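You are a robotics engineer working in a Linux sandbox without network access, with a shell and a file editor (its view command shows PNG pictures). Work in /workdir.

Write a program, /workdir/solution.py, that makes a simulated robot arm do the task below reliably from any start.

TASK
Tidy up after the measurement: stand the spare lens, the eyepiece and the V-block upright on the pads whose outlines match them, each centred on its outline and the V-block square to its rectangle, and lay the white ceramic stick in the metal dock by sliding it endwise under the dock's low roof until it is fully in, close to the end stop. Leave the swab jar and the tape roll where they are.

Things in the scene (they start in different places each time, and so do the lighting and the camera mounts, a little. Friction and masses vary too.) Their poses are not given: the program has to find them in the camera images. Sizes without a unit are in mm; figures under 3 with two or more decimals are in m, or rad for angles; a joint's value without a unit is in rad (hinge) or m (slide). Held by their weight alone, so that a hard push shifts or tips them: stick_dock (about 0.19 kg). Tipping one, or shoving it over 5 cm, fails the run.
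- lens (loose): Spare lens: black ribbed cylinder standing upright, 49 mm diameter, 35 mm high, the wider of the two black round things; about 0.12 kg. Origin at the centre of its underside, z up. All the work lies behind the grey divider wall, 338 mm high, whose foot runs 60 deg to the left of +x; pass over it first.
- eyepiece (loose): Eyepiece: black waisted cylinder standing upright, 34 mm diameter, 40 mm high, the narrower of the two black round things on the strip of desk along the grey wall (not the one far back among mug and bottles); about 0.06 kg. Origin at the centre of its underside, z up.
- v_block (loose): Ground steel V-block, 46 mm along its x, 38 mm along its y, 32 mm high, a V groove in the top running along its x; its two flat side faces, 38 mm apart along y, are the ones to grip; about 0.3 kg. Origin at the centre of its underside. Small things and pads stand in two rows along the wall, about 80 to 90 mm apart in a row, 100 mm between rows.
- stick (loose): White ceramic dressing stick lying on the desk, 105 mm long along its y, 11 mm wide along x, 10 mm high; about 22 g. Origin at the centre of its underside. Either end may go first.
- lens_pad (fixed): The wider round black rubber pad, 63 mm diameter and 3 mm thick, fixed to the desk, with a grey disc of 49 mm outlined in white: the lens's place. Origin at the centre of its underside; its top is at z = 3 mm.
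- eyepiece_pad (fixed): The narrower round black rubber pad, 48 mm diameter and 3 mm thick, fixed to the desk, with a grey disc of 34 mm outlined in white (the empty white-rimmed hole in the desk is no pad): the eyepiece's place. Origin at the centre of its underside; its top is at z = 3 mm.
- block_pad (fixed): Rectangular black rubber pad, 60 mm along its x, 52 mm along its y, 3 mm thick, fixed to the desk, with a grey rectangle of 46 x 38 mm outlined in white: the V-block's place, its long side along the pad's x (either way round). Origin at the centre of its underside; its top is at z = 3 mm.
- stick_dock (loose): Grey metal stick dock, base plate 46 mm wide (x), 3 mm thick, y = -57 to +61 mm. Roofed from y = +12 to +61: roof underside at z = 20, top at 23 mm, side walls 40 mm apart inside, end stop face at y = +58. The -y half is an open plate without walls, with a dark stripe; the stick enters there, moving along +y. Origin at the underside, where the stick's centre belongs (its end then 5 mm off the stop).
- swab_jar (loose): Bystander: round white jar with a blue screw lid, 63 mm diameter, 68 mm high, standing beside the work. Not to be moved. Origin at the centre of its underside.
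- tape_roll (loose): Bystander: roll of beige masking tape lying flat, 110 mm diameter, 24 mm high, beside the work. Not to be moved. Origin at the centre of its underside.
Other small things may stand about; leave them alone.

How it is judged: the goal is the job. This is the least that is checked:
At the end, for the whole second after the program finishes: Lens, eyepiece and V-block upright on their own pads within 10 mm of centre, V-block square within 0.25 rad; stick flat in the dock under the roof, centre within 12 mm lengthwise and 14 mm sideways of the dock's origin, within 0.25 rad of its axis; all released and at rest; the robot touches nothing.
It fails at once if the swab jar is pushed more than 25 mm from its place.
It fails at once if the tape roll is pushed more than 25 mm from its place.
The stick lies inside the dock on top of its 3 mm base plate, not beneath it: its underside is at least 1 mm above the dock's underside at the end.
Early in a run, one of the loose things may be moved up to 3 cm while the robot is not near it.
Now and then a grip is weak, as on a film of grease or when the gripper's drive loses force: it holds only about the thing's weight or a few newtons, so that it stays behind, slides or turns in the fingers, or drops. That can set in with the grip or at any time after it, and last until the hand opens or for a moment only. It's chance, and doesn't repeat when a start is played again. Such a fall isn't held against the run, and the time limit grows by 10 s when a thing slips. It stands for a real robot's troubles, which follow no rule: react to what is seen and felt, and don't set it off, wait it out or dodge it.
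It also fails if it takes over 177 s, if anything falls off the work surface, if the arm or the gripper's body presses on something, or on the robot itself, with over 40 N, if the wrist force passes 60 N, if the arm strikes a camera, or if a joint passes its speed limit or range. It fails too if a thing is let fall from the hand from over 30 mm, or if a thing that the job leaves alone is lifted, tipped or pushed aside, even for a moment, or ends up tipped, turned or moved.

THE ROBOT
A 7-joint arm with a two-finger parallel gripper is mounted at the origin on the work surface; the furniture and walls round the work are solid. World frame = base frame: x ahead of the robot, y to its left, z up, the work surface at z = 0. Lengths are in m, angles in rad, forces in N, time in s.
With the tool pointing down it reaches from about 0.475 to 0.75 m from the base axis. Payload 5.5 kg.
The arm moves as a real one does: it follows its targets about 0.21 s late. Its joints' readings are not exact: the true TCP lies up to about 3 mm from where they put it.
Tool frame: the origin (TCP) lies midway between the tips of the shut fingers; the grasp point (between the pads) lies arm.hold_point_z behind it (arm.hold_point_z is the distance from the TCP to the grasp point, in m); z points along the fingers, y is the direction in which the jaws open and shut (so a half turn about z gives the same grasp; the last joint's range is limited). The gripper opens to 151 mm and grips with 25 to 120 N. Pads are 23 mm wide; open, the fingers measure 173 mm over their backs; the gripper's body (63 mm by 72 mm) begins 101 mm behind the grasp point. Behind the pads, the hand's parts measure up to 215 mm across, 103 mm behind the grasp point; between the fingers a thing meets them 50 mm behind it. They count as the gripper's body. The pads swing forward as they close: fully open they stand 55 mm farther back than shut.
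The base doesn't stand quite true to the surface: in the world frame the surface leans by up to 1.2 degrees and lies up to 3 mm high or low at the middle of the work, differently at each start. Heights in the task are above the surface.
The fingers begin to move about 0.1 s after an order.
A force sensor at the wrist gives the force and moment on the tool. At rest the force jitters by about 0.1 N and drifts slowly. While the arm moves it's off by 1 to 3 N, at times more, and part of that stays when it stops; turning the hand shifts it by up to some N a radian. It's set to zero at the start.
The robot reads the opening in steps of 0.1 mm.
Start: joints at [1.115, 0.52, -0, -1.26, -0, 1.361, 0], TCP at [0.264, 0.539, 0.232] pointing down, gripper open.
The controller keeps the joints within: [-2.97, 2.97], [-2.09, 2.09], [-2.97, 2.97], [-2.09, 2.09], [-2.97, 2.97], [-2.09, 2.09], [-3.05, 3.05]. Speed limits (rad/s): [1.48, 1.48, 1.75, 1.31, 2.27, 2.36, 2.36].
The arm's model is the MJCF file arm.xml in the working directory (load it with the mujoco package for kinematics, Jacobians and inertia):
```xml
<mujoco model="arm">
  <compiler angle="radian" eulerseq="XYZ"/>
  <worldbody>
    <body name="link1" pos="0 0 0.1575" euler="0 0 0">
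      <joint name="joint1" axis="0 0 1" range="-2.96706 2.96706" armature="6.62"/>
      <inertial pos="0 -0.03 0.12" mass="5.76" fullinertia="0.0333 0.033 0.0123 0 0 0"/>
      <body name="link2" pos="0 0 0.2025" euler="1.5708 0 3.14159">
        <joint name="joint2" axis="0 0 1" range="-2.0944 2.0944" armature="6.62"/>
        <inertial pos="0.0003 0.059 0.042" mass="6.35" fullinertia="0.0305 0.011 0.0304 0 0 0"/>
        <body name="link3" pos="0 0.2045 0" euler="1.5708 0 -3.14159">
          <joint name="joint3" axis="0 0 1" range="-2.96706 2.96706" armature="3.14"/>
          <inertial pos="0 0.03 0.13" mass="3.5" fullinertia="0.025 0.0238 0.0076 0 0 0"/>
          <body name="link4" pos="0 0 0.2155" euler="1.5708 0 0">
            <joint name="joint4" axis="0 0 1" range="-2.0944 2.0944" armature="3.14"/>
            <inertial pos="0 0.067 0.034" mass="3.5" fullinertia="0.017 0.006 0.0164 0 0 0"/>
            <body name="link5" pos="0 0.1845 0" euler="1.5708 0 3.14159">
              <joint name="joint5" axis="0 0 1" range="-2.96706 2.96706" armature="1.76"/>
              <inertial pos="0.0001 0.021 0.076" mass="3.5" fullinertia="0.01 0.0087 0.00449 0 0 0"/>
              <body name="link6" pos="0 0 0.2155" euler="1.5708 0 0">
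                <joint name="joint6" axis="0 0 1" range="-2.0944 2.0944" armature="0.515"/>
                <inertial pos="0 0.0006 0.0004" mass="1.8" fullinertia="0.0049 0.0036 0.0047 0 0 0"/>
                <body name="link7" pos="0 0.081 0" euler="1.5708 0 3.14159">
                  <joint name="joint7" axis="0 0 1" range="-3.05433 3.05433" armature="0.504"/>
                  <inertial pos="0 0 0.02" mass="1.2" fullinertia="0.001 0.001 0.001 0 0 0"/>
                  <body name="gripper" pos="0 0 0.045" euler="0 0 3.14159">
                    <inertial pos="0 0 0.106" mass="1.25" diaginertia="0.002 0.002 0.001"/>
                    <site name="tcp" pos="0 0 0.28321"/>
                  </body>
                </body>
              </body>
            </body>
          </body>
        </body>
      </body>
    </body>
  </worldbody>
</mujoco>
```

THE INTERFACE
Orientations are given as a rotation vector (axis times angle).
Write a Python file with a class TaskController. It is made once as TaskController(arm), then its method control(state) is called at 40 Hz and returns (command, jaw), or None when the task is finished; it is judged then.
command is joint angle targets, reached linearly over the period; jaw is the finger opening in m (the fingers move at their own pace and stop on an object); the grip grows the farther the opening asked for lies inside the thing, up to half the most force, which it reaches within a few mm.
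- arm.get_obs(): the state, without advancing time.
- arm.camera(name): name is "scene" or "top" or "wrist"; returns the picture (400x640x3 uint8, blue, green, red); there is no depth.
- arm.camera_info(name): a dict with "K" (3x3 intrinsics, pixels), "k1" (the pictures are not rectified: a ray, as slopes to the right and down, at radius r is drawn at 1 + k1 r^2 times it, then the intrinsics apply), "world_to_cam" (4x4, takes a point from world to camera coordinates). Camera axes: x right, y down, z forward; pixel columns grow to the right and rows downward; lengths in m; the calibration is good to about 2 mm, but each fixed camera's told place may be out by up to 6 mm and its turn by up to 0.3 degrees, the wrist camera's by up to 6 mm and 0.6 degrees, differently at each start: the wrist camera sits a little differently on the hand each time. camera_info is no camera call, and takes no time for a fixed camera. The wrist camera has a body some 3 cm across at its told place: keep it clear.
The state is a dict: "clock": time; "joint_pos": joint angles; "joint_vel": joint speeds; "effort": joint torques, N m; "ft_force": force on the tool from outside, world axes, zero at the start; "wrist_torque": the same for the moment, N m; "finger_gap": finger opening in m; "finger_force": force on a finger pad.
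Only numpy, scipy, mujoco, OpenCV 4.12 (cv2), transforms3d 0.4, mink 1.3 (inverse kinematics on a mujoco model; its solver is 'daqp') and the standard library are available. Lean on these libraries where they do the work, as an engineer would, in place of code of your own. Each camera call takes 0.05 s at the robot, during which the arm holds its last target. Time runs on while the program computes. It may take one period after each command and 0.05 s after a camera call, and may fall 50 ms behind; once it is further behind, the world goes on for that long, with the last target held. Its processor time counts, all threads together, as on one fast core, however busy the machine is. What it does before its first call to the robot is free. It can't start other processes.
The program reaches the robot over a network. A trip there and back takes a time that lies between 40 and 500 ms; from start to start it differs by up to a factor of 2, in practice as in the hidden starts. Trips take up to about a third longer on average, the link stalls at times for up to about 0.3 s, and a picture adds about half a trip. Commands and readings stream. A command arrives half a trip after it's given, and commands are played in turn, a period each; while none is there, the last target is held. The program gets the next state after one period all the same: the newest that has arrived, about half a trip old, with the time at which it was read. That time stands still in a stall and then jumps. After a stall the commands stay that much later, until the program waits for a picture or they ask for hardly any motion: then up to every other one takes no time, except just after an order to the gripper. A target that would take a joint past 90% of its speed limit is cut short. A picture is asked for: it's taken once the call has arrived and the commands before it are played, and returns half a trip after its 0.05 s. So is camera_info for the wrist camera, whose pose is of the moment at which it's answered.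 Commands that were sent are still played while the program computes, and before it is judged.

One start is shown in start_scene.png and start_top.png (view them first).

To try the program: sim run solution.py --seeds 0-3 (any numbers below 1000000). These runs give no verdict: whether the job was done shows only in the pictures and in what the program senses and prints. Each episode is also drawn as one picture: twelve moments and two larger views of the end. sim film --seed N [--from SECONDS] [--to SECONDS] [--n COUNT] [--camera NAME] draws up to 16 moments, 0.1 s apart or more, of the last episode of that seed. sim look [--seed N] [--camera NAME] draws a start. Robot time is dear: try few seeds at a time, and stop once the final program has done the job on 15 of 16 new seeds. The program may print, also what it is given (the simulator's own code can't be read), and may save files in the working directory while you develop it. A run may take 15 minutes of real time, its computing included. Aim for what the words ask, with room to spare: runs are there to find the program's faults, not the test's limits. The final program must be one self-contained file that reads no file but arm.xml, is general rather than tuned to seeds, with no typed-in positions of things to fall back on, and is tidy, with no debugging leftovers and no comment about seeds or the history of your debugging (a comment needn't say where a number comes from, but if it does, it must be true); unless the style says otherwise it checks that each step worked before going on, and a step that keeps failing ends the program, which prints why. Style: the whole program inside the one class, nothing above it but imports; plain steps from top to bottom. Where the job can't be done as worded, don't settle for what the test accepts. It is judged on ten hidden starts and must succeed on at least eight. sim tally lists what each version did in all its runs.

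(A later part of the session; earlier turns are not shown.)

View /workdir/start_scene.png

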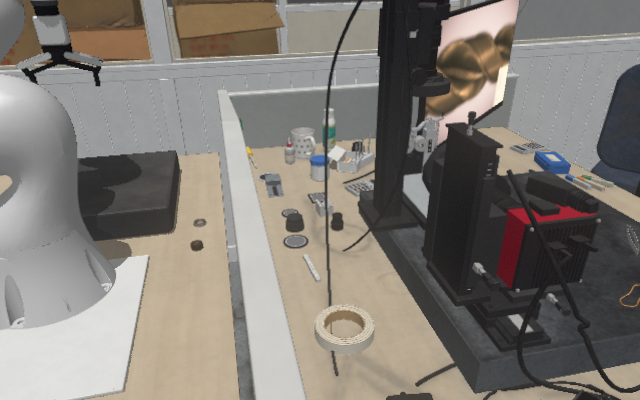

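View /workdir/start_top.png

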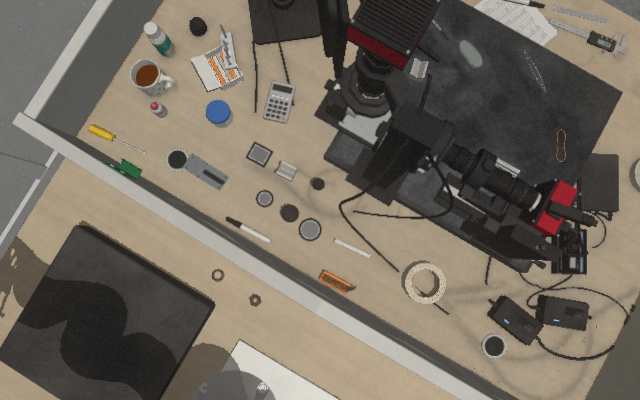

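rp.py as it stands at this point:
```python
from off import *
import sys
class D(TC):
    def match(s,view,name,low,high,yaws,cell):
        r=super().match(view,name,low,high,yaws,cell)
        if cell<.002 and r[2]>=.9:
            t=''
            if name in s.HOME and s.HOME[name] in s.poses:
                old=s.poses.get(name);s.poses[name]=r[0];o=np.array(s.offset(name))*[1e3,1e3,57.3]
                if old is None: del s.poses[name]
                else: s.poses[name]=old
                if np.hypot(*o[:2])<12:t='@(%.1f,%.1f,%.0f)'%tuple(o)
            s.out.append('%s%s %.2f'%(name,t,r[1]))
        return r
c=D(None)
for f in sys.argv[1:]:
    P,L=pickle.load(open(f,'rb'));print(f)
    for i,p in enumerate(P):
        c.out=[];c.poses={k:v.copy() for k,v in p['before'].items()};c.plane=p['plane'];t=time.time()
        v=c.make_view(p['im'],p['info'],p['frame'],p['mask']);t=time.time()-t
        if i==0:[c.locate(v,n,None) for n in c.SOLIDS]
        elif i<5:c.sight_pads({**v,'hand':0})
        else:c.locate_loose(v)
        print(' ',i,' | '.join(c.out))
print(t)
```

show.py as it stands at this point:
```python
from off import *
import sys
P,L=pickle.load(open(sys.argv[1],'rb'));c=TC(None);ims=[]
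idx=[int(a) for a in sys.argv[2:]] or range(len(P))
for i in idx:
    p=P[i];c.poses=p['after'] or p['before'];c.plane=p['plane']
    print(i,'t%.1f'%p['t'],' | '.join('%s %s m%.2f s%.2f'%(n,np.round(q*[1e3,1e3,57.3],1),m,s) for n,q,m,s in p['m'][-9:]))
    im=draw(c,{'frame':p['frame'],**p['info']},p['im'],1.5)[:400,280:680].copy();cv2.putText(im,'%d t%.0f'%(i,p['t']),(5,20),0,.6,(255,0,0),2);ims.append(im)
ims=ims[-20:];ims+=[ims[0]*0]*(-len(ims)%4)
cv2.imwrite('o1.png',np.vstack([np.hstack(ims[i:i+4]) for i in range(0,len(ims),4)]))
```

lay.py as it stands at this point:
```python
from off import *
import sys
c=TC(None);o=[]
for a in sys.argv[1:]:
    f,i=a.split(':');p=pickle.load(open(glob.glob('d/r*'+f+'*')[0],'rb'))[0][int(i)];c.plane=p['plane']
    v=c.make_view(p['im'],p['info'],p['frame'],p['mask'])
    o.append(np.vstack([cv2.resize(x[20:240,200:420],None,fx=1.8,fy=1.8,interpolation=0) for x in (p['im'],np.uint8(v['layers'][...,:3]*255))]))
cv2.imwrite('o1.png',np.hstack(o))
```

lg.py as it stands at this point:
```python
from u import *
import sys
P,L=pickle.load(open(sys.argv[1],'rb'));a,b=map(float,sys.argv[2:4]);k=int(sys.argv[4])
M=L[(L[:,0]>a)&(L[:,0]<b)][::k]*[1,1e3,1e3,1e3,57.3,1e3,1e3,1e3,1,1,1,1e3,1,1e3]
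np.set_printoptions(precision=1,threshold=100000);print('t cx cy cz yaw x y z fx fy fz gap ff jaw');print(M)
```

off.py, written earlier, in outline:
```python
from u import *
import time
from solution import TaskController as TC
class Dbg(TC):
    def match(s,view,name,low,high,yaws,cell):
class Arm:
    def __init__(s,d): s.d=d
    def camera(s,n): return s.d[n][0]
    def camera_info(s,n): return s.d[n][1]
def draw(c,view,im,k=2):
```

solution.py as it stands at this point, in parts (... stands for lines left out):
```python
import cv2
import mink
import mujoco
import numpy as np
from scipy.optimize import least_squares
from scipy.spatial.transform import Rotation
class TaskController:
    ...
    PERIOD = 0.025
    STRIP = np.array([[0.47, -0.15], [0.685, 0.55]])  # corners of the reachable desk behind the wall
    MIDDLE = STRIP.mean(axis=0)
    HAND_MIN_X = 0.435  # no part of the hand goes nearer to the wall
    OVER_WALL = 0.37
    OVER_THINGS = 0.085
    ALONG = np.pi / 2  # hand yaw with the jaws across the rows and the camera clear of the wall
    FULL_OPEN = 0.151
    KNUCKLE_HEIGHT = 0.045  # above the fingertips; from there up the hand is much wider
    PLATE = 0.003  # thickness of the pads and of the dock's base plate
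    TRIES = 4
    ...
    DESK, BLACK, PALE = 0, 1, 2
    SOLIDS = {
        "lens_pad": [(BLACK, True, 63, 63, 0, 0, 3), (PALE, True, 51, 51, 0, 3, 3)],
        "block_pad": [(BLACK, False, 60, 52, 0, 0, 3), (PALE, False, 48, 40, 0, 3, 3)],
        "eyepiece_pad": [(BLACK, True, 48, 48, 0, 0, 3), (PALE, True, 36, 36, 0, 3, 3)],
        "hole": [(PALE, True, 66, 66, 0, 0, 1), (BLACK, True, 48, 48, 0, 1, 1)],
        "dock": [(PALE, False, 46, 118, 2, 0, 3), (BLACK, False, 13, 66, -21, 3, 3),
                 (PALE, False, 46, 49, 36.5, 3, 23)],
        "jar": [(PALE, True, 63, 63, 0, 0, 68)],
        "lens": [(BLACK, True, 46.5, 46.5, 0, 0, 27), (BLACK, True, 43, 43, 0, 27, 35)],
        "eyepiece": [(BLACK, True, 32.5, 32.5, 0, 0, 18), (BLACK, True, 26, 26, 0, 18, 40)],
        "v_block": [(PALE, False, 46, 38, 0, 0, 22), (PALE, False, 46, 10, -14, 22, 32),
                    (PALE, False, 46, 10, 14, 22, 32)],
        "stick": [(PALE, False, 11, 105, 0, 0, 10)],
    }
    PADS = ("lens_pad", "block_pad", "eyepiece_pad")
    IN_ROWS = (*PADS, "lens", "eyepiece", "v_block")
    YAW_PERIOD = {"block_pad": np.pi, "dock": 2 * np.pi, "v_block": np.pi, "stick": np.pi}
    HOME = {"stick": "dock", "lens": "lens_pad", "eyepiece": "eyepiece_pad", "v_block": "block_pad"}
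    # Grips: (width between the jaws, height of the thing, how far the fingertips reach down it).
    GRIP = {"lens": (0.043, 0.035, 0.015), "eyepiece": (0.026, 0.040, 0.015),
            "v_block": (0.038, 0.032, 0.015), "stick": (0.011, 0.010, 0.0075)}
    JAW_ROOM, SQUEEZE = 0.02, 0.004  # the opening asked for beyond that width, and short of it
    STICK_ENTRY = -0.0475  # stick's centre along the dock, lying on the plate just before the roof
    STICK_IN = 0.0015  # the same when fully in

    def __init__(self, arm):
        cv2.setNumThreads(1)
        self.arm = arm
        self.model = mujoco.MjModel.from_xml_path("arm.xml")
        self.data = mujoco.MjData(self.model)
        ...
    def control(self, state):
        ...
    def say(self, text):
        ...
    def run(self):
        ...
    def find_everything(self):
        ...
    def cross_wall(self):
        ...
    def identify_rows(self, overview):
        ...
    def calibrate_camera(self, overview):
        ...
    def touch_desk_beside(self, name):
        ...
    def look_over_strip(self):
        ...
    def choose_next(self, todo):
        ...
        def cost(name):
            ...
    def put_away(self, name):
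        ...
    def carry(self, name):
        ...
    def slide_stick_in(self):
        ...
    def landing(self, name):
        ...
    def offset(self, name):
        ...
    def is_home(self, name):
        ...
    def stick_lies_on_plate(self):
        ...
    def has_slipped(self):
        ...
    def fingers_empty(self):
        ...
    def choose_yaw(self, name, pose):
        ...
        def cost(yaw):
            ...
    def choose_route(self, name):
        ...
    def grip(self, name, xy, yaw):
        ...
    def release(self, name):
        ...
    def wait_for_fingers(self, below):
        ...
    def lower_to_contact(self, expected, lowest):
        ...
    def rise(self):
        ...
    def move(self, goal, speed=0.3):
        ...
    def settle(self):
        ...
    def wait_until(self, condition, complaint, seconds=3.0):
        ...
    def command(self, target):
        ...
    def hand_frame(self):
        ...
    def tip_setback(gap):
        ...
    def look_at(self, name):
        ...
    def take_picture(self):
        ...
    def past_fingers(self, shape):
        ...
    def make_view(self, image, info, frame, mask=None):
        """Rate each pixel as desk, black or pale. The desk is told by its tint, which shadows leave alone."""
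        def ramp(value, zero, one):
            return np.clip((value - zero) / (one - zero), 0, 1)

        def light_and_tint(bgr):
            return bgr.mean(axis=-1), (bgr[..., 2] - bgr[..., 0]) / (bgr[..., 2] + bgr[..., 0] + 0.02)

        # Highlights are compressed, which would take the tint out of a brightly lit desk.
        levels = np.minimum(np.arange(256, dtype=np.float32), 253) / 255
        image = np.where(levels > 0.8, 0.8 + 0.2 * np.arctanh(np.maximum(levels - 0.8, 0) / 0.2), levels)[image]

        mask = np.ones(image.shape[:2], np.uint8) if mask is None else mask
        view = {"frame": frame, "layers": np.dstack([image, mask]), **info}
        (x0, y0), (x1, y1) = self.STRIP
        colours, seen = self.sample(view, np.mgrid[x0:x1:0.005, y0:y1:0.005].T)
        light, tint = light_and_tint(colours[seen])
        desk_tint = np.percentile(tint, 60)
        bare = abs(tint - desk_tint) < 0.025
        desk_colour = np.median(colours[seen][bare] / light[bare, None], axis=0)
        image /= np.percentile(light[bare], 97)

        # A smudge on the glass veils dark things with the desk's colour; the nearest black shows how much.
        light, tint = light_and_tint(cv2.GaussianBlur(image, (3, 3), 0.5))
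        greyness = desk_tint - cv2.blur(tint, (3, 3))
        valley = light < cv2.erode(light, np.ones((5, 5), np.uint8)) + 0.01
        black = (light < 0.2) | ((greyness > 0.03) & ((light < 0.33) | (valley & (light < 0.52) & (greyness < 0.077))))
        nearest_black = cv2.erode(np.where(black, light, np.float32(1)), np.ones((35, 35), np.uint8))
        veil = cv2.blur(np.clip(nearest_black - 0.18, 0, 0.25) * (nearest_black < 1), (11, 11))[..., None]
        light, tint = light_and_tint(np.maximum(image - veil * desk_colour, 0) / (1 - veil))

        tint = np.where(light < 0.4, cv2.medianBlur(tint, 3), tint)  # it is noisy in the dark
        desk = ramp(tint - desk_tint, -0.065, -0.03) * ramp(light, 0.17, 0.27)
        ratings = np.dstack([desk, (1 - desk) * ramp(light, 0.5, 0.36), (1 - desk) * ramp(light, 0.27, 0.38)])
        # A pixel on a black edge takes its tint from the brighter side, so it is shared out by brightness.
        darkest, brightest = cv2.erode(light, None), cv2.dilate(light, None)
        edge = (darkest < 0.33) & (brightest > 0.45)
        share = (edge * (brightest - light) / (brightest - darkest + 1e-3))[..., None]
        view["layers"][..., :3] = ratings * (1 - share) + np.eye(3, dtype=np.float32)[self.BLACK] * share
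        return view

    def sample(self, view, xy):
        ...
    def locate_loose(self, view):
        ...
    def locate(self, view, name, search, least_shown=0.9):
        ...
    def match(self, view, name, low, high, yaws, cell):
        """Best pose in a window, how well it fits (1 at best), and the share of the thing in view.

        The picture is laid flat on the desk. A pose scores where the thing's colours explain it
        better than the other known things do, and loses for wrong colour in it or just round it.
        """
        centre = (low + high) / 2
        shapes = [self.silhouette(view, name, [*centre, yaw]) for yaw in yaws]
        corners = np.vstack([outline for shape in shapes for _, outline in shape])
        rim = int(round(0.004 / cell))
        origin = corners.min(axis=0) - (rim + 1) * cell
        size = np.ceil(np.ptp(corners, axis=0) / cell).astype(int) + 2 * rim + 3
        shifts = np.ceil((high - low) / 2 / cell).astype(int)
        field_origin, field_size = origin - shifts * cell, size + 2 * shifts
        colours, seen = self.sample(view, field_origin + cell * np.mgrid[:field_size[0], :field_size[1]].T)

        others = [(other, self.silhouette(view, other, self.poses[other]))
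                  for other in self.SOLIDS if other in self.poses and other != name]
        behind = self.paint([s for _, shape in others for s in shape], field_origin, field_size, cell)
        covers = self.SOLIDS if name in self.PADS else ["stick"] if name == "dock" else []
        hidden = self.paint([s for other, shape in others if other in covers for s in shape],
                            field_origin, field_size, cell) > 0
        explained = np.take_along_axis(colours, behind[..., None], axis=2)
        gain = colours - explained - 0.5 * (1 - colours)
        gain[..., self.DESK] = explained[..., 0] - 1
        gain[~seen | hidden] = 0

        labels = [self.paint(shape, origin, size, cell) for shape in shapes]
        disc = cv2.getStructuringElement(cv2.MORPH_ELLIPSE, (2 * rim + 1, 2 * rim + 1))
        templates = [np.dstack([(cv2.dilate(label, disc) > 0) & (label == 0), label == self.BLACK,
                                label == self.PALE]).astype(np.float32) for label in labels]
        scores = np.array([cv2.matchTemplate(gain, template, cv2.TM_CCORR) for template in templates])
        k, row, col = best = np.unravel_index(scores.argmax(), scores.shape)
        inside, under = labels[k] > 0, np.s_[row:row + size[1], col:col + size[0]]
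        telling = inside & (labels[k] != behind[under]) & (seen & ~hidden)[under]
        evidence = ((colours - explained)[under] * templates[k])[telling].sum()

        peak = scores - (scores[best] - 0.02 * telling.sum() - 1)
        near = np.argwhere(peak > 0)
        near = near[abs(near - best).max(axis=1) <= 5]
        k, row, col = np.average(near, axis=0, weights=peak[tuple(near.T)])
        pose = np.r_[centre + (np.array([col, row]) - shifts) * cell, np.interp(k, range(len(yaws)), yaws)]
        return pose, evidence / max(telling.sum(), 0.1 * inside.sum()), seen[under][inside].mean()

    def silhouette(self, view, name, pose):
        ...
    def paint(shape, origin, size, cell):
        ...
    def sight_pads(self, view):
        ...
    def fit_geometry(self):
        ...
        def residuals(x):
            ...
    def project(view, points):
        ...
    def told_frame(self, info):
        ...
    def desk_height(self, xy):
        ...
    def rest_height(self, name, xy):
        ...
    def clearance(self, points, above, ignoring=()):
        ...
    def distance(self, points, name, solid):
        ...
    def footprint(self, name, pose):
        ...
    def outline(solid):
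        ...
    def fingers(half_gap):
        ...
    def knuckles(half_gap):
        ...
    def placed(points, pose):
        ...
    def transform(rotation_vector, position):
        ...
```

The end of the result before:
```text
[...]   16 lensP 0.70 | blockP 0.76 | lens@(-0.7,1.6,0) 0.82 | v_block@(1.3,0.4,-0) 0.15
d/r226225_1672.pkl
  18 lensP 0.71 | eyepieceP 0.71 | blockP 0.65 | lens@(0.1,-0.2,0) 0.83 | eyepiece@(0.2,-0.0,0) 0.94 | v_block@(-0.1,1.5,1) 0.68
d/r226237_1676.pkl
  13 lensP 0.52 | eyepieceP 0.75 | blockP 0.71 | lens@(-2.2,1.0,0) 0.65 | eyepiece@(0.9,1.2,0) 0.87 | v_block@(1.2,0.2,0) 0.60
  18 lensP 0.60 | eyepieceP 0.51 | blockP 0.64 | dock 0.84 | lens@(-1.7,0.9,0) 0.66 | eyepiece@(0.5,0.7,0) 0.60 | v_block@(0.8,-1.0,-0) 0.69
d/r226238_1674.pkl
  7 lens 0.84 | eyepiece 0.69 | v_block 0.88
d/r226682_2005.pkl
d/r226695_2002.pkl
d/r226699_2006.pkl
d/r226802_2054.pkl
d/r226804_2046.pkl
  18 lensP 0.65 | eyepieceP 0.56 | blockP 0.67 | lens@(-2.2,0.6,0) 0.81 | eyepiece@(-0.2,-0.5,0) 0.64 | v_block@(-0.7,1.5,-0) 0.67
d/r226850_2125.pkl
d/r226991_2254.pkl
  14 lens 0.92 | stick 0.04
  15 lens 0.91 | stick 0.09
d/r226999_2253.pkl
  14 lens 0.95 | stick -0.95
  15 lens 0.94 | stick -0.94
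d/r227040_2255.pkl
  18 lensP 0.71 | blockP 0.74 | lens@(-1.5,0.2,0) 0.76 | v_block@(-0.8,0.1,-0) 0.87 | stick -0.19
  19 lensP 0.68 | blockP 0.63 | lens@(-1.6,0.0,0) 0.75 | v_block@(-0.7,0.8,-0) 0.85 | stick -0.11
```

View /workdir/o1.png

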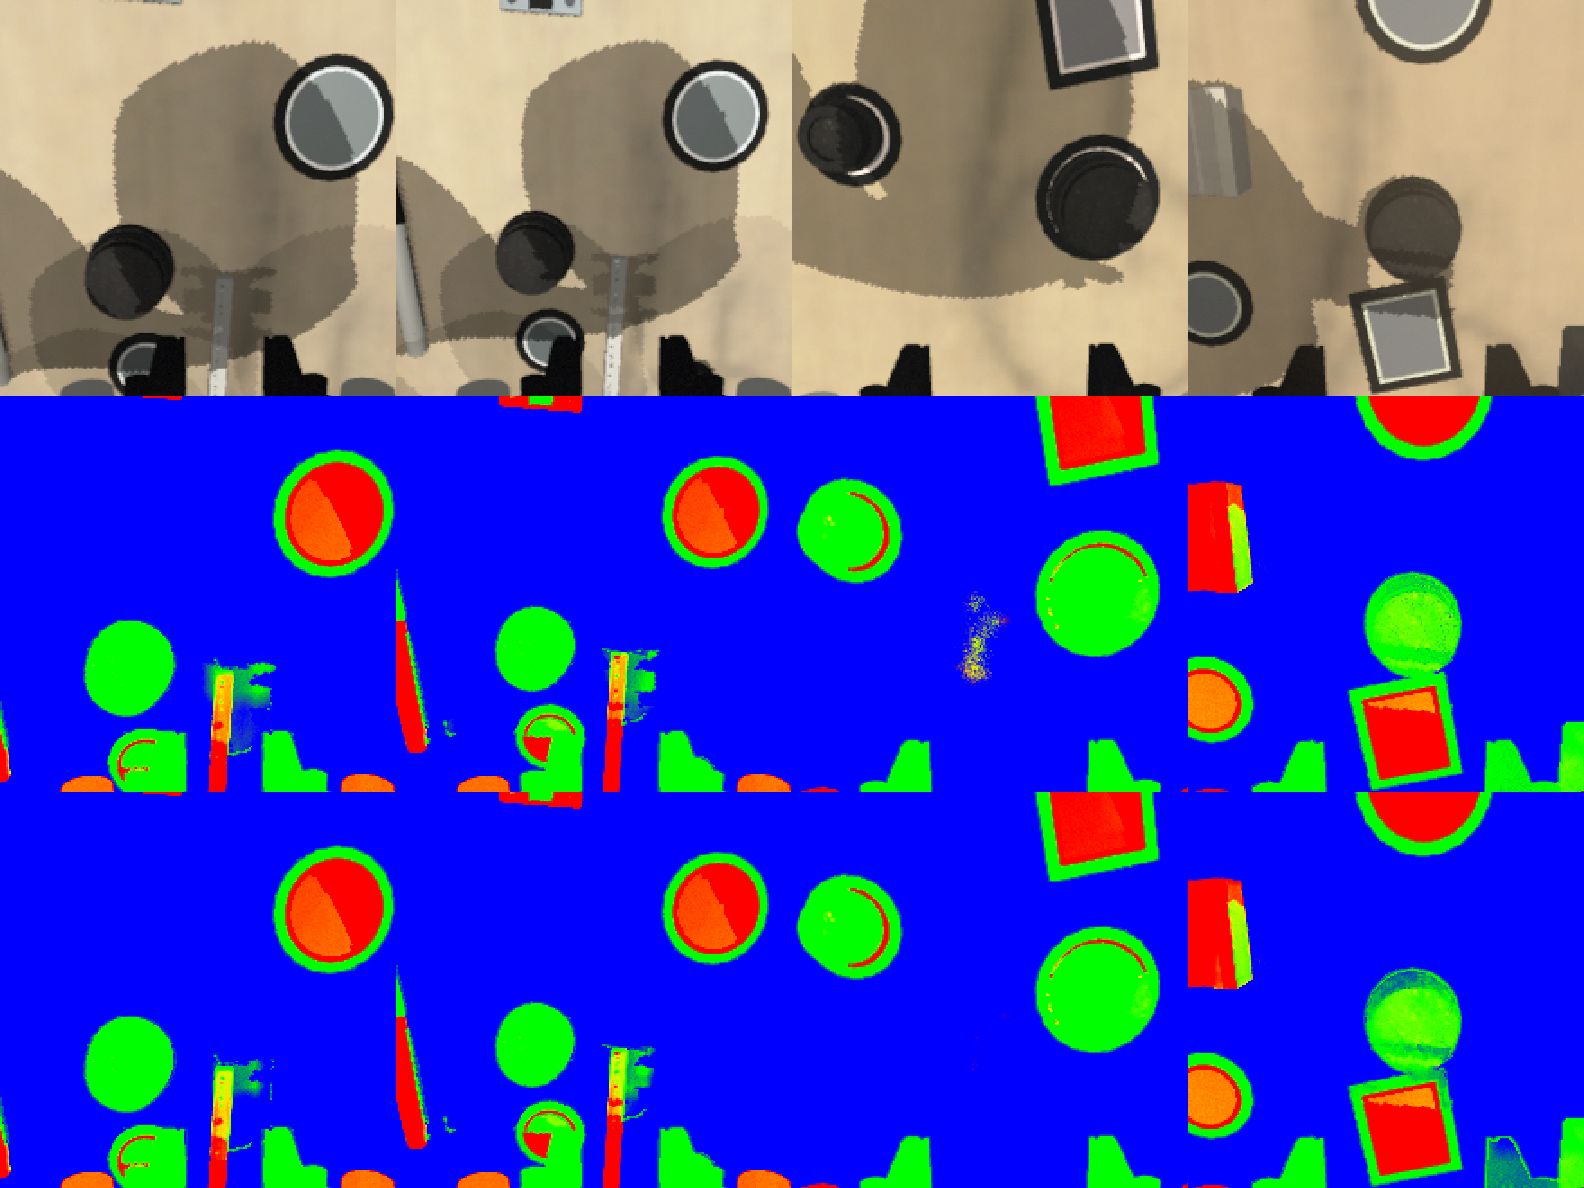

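```bash
cd /workdir; python - <<'E'
s=open('solution.py').read()
def rep(a,b):
    global s
    assert s.count(a)==1,a
    s=s.replace(a,b)
rep('ramp(light, 0.17, 0.27)','ramp(light, 0.22, 0.33)')
rep('''        black = (light < 0.2) | ((greyness > 0.03) & ((light < 0.33) | (valley & (light < 0.52) & (greyness < 0.077))))
''','''        black = (light < 0.3) | (valley & (light < 0.52) & (greyness > 0.027) & (greyness < 0.077))
''')
open('solution.py','w').write(s)
E
python rp.py d/r224962_1394.pkl d/r226[2-8]* d/r2269* d/r227* | sed 's/_pad/P/g' | grep -E "(lens|eyepiece|v_block|stick|dock|jar)(@[^ ]*)? (-|0\.[0-6])"
cat solution.py devtail.py droptail.py > devdrop.py; sim run devdrop.py --seeds 7,12 | grep -v -E "carrying the (lens|eyepiece|v_block) 22|stick 14 mm|drawn|felt to"
```

```text
  14 lensP 0.72 | blockP 0.78 | lens@(-0.1,1.0,0) 0.91 | v_block@(0.7,0.1,0) 0.61
  15 lensP 0.75 | blockP 0.79 | lens@(-0.3,0.8,0) 0.85 | v_block@(1.4,0.2,1) 0.42
  16 lensP 0.70 | blockP 0.77 | lens@(-0.7,1.6,0) 0.82 | v_block@(1.3,0.4,-0) 0.16
  18 lensP 0.71 | eyepieceP 0.76 | blockP 0.66 | lens@(0.1,-0.2,0) 0.83 | eyepiece@(0.6,-0.1,0) 0.95 | v_block@(-0.1,1.6,1) 0.69
  13 lensP 0.64 | eyepieceP 0.82 | blockP 0.72 | lens@(-2.3,1.1,0) 0.76 | eyepiece@(0.9,1.1,0) 0.90 | v_block@(1.2,0.2,0) 0.60
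  18 lensP 0.68 | eyepieceP 0.72 | blockP 0.71 | dock 0.84 | lens@(-1.8,1.1,0) 0.82 | eyepiece@(0.5,1.0,0) 0.84 | v_block@(0.8,-1.0,-0) 0.69
  18 lensP 0.69 | eyepieceP 0.66 | blockP 0.78 | lens@(-2.3,0.6,0) 0.83 | eyepiece@(-0.2,-0.5,0) 0.82 | v_block@(-0.8,1.3,-0) 0.67
  14 lens 0.92 | stick 0.04
  15 lens 0.91 | stick 0.09
  13 lens 0.95 | stick -0.95
  14 lens 0.96 | stick -0.95
  15 lens 0.95 | stick -0.94
  18 lensP 0.76 | blockP 0.78 | lens@(-1.6,0.2,0) 0.78 | v_block@(-0.8,0.1,-0) 0.87 | stick -0.19
  19 lensP 0.74 | blockP 0.77 | lens@(-1.8,0.2,0) 0.79 | v_block@(-0.7,0.8,-0) 0.85 | stick -0.11
seed 7: ran (175.06 s, 4.82 s of it while the program computed)
  peaks (forces smoothed over 0.04 s; joint_speed as a share of its limit): {'wrist_N': 20.22, 'joint_speed': 0.65}
  printed:
      15.8 s  camera calibrated on 12 sightings, misfit 0.1 mm
      26.6 s  desk felt +3.7 mm from where it was expected
      40.0 s  desk felt -0.8 mm from where it was expected
      49.4 s  v_block: fingers shut to 35.6 mm with 54 N
      62.8 s  v_block at (-0.8, -0.3) mm, +0.01 rad from the block_pad
      73.1 s  stick: fingers shut to 8.0 mm with 31 N
      76.1 s  TEST DROP
      77.7 s  stick slipped from the fingers
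      84.7 s  stick: fingers shut to 8.0 mm with 30 N
      99.5 s  stick: fingers shut to 7.8 mm with 30 N
     105.2 s  stick at (-0.9, +3.4) mm, +0.02 rad from the dock
     110.8 s  lens: fingers shut to 40.2 mm with 45 N
     112.4 s  lens slipped from the fingers
     118.7 s  lens: fingers shut to 40.4 mm with 46 N
     134.2 s  lens: fingers shut to 40.4 mm with 45 N
     145.2 s  lens at (-1.1, -1.7) mm, +0.00 rad from the lens_pad
     150.9 s  eyepiece: fingers shut to 23.9 mm with 60 N
     151.9 s  TEST DROP
     153.2 s  eyepiece slipped from the fingers
     159.3 s  eyepiece: fingers shut to 23.9 mm with 60 N
     171.2 s  eyepiece at (-0.4, -0.5) mm, +0.00 rad from the eyepiece_pad
     173.4 s  done: everything is in its place
    d/r227370_2441.pkl
seed 12: ran (143.97 s, 4.87 s of it while the program computed)
  peaks (forces smoothed over 0.04 s; joint_speed as a share of its limit): {'wrist_N': 25.57, 'joint_speed': 0.65}
  printed:
      14.7 s  camera calibrated on 12 sightings, misfit 0.1 mm
      26.1 s  desk felt +0.3 mm from where it was expected
      37.9 s  desk felt +0.0 mm from where it was expected
      46.5 s  eyepiece: fingers shut to 24.6 mm with 60 N
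      47.5 s  TEST DROP
      48.8 s  eyepiece slipped from the fingers
      54.4 s  eyepiece: fingers shut to 24.7 mm with 60 N
      64.4 s  eyepiece at (+0.4, -0.2) mm, +0.00 rad from the eyepiece_pad
      69.2 s  lens: fingers shut to 40.4 mm with 48 N
      80.9 s  lens at (+0.9, +0.3) mm, +0.00 rad from the lens_pad
      86.0 s  v_block: fingers shut to 35.6 mm with 55 N
      86.0 s  carrying the v_block 29 mm above the desk
     100.7 s  v_block at (-0.4, -0.9) mm, +0.01 rad from the block_pad
     110.3 s  stick: fingers shut to 8.0 mm with 30 N
     113.1 s  TEST DROP
     114.6 s  stick slipped from the fingers
     121.1 s  stick: fingers shut to 8.0 mm with 30 N
     135.0 s  stick: fingers shut to 7.8 mm with 29 N
     140.1 s  stick at (+0.0, +2.8) mm, +0.00 rad from the dock
     142.3 s  done: everything is in its place
    d/r227331_2442.pkl
2 run
```

```bash
cd /workdir; python show.py d/r227370_2441.pkl 15 16 17 18 19 | cut -c1-300; python lay.py 2441:16 2441:17 2441:18 2441:19; python lg.py d/r227370_2441.pkl 118.3 129 12
```

View /workdir/o1.png

```text
15 t107.6 lens [529.6 223.9   0. ] m0.95 s1.00
16 t115.4 lens [530.4 223.6   0. ] m0.95 s1.00
17 t130.9 lens_pad [639.3 303.2   0. ] m0.78 s1.00 | dock [541.3 415.   -3.6] m0.93 s0.32 | lens [634.2 305.7   0. ] m0.97 s1.00 | stick [539.2 417.6  -2.6] m0.97 s0.33
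18 t145.2 lens_pad [638.8 303.2   0. ] m0.78 s1.00 | dock [541.4 415.1  -3.7] m0.93 s0.32 | lens [637.8 301.5   0. ] m0.97 s1.00 | stick [539.3 417.6  -2.5] m0.92 s0.32
19 t147.6 block_pad [527.1  67.6  80. ] m0.85 s0.58 | eyepiece [633.8 126.8   0. ] m0.96 s1.00 | v_block [482.   28.   -0.5] m0.00 s0.00
t cx cy cz yaw x y z fx fy fz gap ff jaw
[[118.3 530.4 223.6  21.6  90.  530.4 223.6  21.6   0.2  -0.4  -0.2  44.9   0.   39. ]
 [118.6 530.4 223.6  21.6  90.  530.5 223.7  22.1  -4.1  -0.2  18.8  40.4  45.7  39. ]
 [118.9 530.4 223.6  40.   90.  530.5 223.7  22.1  -4.2  -0.1  18.8  40.4  45.7  39. ]
 [119.2 536.4 228.   43.7  90.  530.3 223.6  26.3  -0.7  -0.1  -2.6  40.2  43.8  39. ]
 [119.5 564.  248.5  44.1  90.  531.  224.   41.1  -0.4  -0.4  -1.4  40.2  43.8  39. ]
 [119.8 601.4 276.1  44.6  90.  543.7 233.4  43.6  -1.4  -0.7  -1.7  40.2  43.8  39. ]
 [120.1 630.5 297.6  45.   90.  571.7 254.   44.2  -1.2  -0.7  -1.7  40.2  43.8  39. ]
 [120.4 638.  303.2  43.8  90.  610.3 282.4  44.8   0.4   0.4  -1.7  40.2  43.8  39. ]
 [120.7 638.  303.2  43.1  90.  632.9 299.4  45.    0.2   0.   -1.6  40.2  43.8  39. ]
 [121.  638.  303.2  43.1  90.  637.4 302.8  43.5   0.1  -0.4  -1.4  40.2  43.8  39. ]
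 [121.3 638.  303.2  42.5  90.  637.9 303.1  43.1  -0.   -0.4  -1.8  40.2  43.8  39. ]
 [121.6 638.  303.2  41.5  90.  638.  303.1  42.9  -0.1  -0.3  -1.7  40.2  43.8  39. ]
 [121.9 638.  303.2  40.7  90.  638.  303.1  42.1  -0.   -0.4  -1.8  40.2  43.8  39. ]
 [122.2 638.  303.2  39.9  90.  637.9 303.1  41.3   0.1  -0.3  -1.8  40.2  43.8  39. ]
 [122.5 638.  303.2  38.9  90.  637.9 303.1  40.3   0.1  -0.3  -1.8  40.2  43.8  39. ]
 [122.8 638.  303.2  38.1  90.  637.9 303.1  39.5  -0.2  -0.4  -1.8  40.2  43.8  39. ]
 [123.1 638.  303.2  37.3  90.  637.9 303.1  38.6   0.1  -0.3  -1.8  40.2  43.8  39. ]
 [123.4 638.  303.2  36.4  90.  637.9 303.1  37.7   0.1  -0.3  -1.8  40.2  43.8  39. ]
 [123.7 638.  303.2  35.5  90.  637.9 303.1  36.9  -0.1  -0.3  -1.7  40.2  43.8  39. ]
 [124.  638.  303.2  34.6  90.  637.9 303.1  36.   -0.   -0.2  -1.9  40.2  43.8  39. ]
 [124.3 638.  303.2  33.9  90.  637.9 303.1  35.2  -0.1  -0.4  -1.9  40.2  43.8  39. ]
 [124.6 638.  303.2  33.1  90.  637.9 303.2  34.5  -0.2  -0.3  -1.8  40.2  43.8  39. ]
 [124.9 638.  303.2  32.1  90.  637.9 303.1  33.5  -0.3  -0.4  -1.8  40.2  43.8  39. ]
 [125.2 638.  303.2  31.3  90.  637.9 303.1  32.7  -0.2  -0.4  -1.8  40.2  43.8  39. ]
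 [125.5 638.  303.2  30.4  90.  637.9 303.2  31.8  -0.1  -0.3  -1.6  40.2  43.8  39. ]
 [125.8 638.  303.2  29.5  90.  637.9 303.1  30.9   0.   -0.4  -1.7  40.2  43.8  39. ]
 [126.1 638.  303.2  29.3  90.  637.9 303.2  30.1  -0.1  -0.4  -1.7  40.2  43.8  39. ]
 [126.4 638.  303.2  28.7  90.  637.9 303.1  29.2  -0.2  -0.4  -1.8  40.2  43.8  39. ]
 [126.7 638.  303.2  28.2  90.  637.9 303.1  29.   -0.   -0.3  -1.7  40.2  43.8  39. ]
 [127.  638.  303.2  27.7  90.  637.9 303.1  28.5  -0.2  -0.4  -1.9  40.2  43.8  39. ]
 [127.3 638.  303.2  27.2  90.  637.9 303.1  28.   -0.1  -0.3  -1.9  40.2  43.8  39. ]
 [127.6 638.  303.2  26.8  90.  638.  303.1  27.4  -0.7  -0.9  -0.5  40.2  44.   39. ]
 [127.9 638.  303.2  27.4  90.  638.  303.1  27.3  -2.4  -0.6   6.5  40.2  45.   63. ]
 [128.2 638.  303.2  27.4  90.  638.  303.2  27.2  -0.1  -0.2  -0.2  55.9   0.   63. ]
 [128.5 638.  303.2  48.7  90.  638.  303.2  27.4  -0.2  -0.3  -0.4  62.9   0.   63. ]
 [128.8 638.  303.2  84.   90.  637.9 303.1  29.6  -0.3  -0.4  -1.6  62.9   0.   63. ]]
```

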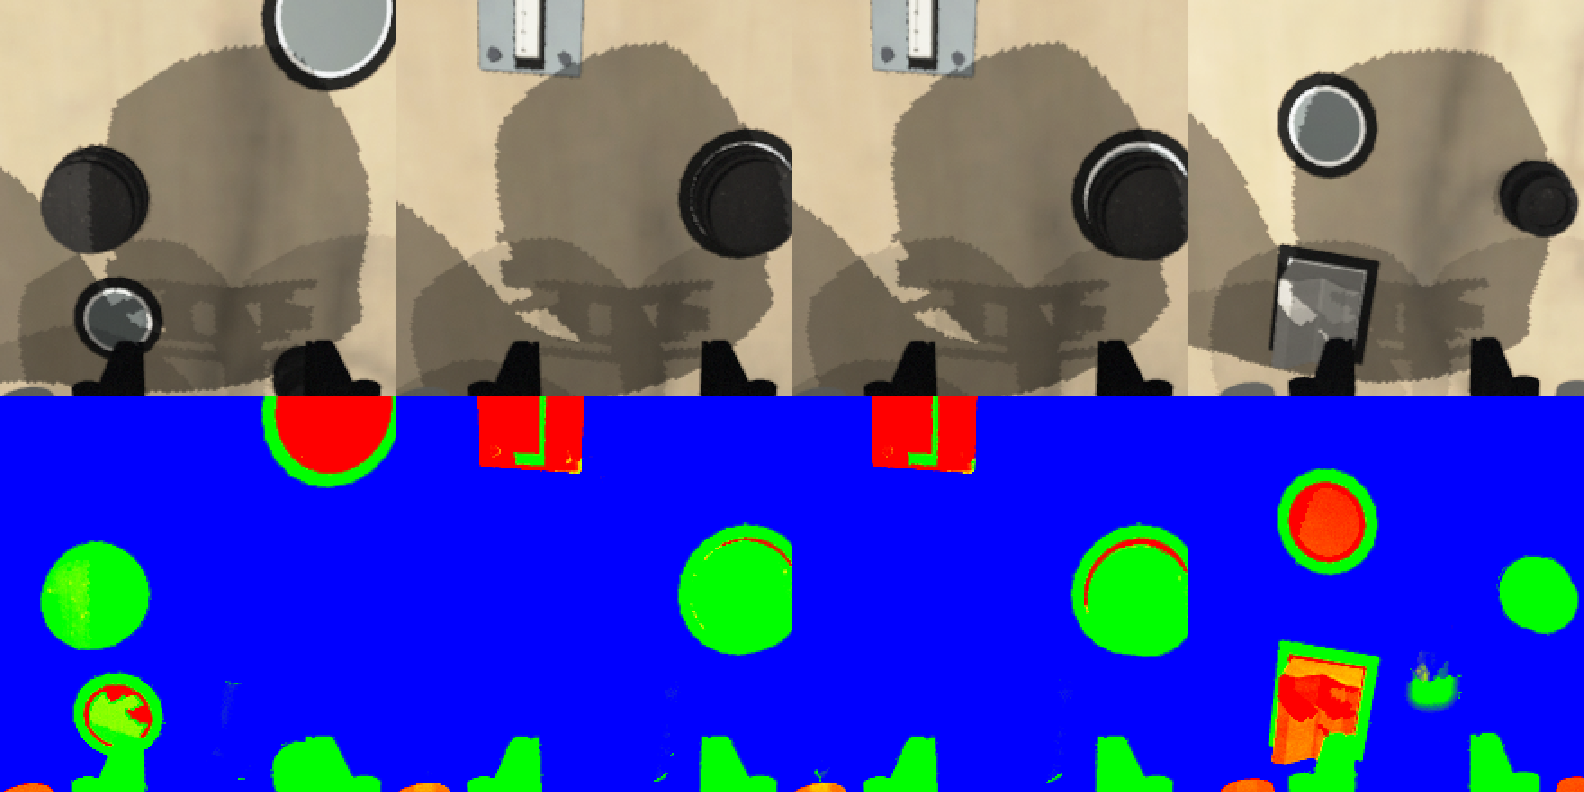

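```bash
cd /workdir; python - <<'E'
s=open('solution.py').read()
def rep(a,b):
    global s
    assert s.count(a)==1,a
    s=s.replace(a,b)
rep('''        k, row, col = best =''','''        if name in ("lens", "eyepiece") and name in self.poses:
            # Black on a black rim fits a range of poses equally well: of those, prefer the expected one.
            places = centre + cell * (np.mgrid[:scores.shape[2], :scores.shape[1]].T - shifts)
            away = np.minimum(np.linalg.norm(places - self.poses[name][:2], axis=-1), 0.01)
            scores -= 0.015 * np.count_nonzero(labels[0]) * away / 0.001
        k, row, col = best =''')
rep('STICK_IN = 0.0015 ','STICK_IN = 0.001 ')
open('solution.py','w').write(s)
E
python rp.py d/r226[2-8]* d/r227* | grep -o -E "(lens|eyepiece)@[^ ]*" | sort | awk -F'[(,]' '{d=sqrt($2*$2+$3*$3); if(d>1.6) print $0,d; n++} END{print n}'
cat > a14.py <<'E'
from off import *
# shift the expected pose, and the drawn part itself, to check that real misses are still seen
c=TC(None)
for f,i in (('2441',17),('2054',11),('2046',9)):
    p=pickle.load(open(glob.glob('d/r*'+f+'*')[0],'rb'))[0][i];c.plane=p['plane'];out=[]
    for d in ((.008,0),(-.008,0),(0,.008),(0,-.008),(-.006,.006)):
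        c.poses={k:v.copy() for k,v in p['before'].items()};v={'frame':p['frame'],**p['info']};im=p['im'].copy()
        def fill(n,pose,cols):
            for col,o in c.silhouette(v,n,pose):
                cv2.fillConvexPoly(im,cv2.convexHull(np.int32(c.project(v,np.c_[o,c.desk_height(o)])*16)),cols[col],cv2.LINE_AA,4)
        h=c.poses['lens_pad'];x,y=c.project(v,np.r_[h[:2]+[0,.045],0]).astype(int);dk=tuple(map(int,im[y,x]));g=int(np.mean(dk)*.75)
        fill('lens',h,{1:dk});fill('lens_pad',h,{1:(30,30,30),2:(g,g,g)});fill('lens',h+[*d,0],{1:(33,33,33)})
        c.locate_loose(c.make_view(im,p['info'],p['frame'],p['mask']));out.append(np.round(np.array(c.offset('lens')[:2])*1e3,1))
    print(out)
E
python a14.py
```

```text
eyepiece@(0.9,1.5,0) 1.74929
lens@(-0.1,1.7,0) 1.70294
lens@(-0.8,2.2,0) 2.34094
lens@(-1.5,-2.5,0) 2.91548
lens@(-1.5,0.6,0) 1.61555
lens@(-1.7,-0.7,0) 1.83848
lens@(-1.8,-0.9,0) 2.01246
lens@(-1.9,0.1,0) 1.90263
lens@(-1.9,0.6,0) 1.99249
lens@(-2.0,-1.6,0) 2.56125
lens@(-2.0,1.5,0) 2.5
lens@(-2.0,1.6,0) 2.56125
lens@(-2.1,-1.4,0) 2.52389
lens@(-2.5,-0.3,0) 2.51794
lens@(-2.5,-0.5,0) 2.54951
lens@(-2.5,0.7,0) 2.59615
lens@(-2.7,-1.5,0) 3.08869
lens@(-2.8,-2.2,0) 3.5609
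74
[array([ 8.4, -0.4]), array([-3. , -0.6]), array([1.2, 6.7]), array([ 0.7, -8.4]), array([-2.5,  2.3])]
[array([ 8.1, -0.3]), array([-3.4,  0. ]), array([-0.1,  3.2]), array([ 0.4, -8.2]), array([-2.6,  2.7])]
[array([ 8.3, -0.4]), array([-4. , -0.6]), array([1.3, 6.3]), array([ 0.6, -8.4]), array([-2.6,  2.5])]
```

```bash
cd /workdir; sed -i 's/for d in ((.008,0).*:$/for d in ((-.006,0),(-.008,0),(-.01,0),(0,.008),(0,.01),(-.006,.006),(-.0075,.0075)):/' a14.py
for w in 0.0 0.005 0.01 0.015; do sed -i -E "s/scores -= [0-9.]+ \*/scores -= $w */" solution.py; echo == $w; python a14.py | sed 's/array//g'; python rp.py d/r2268* d/r227370* d/r226237* d/r226238* | grep -o -E "lens@[^ ]*" | awk -F'[(,]' '{print sqrt($2*$2+$3*$3)}' | sort -n | tail -4 | xargs; done
```

```text
== 0.0
[([-5.1,  0.6]), ([-7.6,  0.3]), ([-10.3,  -0. ]), ([0.9, 7.6]), ([ 0.7, 10.1]), ([-5.2,  4.7]), ([-7.3,  7. ])]
[([-5. ,  1.2]), ([-7.1,  0.3]), ([-10.1,  -0.1]), ([-0.4,  7.3]), ([ 0. , 10.2]), ([-3.5,  3.6]), ([-7.5,  7.5])]
[([-5.3,  0.4]), ([-7.6,  0.2]), ([-10.2,  -0.2]), ([0.8, 7.4]), ([ 0.7, 10. ]), ([-5. ,  4.9]), ([-7.4,  7.4])]
3.44093 4.13401 4.22019 5.67979
== 0.005
[([-3.9, -0.2]), ([-7.3, -0. ]), ([-10.2,  -0.1]), ([1. , 7.3]), ([ 0.8, 10. ]), ([-4.3,  3.8]), ([-7.2,  7. ])]
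[([-4.4,  0.9]), ([-6.9,  0.2]), ([-10. ,  -0.2]), ([-0.2,  6.8]), ([ 0.1, 10.1]), ([-3.2,  3.3]), ([-7.4,  7.4])]
[([-4.6,  0.2]), ([-7.4,  0.1]), ([-10.2,  -0.2]), ([1. , 7.1]), ([ 0.7, 10. ]), ([-3.7,  3.6]), ([-7.4,  7.4])]
3.19061 3.20156 3.20156 4.04969
== 0.01
[([-3.2, -0.2]), ([-3.7, -0.7]), ([-10.1,  -0.1]), ([1.1, 7. ]), ([0.8, 9.9]), ([-3. ,  2.6]), ([-3.5,  3.1])]
[([-3.7,  0.5]), ([-5.8,  0. ]), ([-9.9, -0.2]), ([-0.1,  5.6]), ([0.2, 9.9]), ([-2.9,  3. ]), ([-2.8,  3.1])]
[([-3.8,  0. ]), ([-7., -0.]), ([-10. ,  -0.3]), ([1. , 6.9]), ([0.8, 9.8]), ([-3. ,  2.8]), ([-7.4,  7.4])]
2.78029 3.00832 3.02324 3.13847
== 0.015
[([-2.9, -0.4]), ([-3. , -0.6]), ([-10.7,   0.2]), ([1.2, 6.7]), ([0.9, 9.7]), ([-2.5,  2.3]), ([-2.5,  2.3])]
[([-3.1,  0.4]), ([-3.4,  0. ]), ([-9.6, -0.3]), ([-0.1,  3.2]), ([0.3, 9.7]), ([-2.6,  2.7]), ([-2.6,  2.7])]
[([-3.2, -0.1]), ([-4. , -0.6]), ([-9.9, -0.4]), ([1.3, 6.3]), ([0.8, 9.7]), ([-2.6,  2.5]), ([-7.3,  7.3])]
2.56125 2.59615 2.91548 3.08869
```

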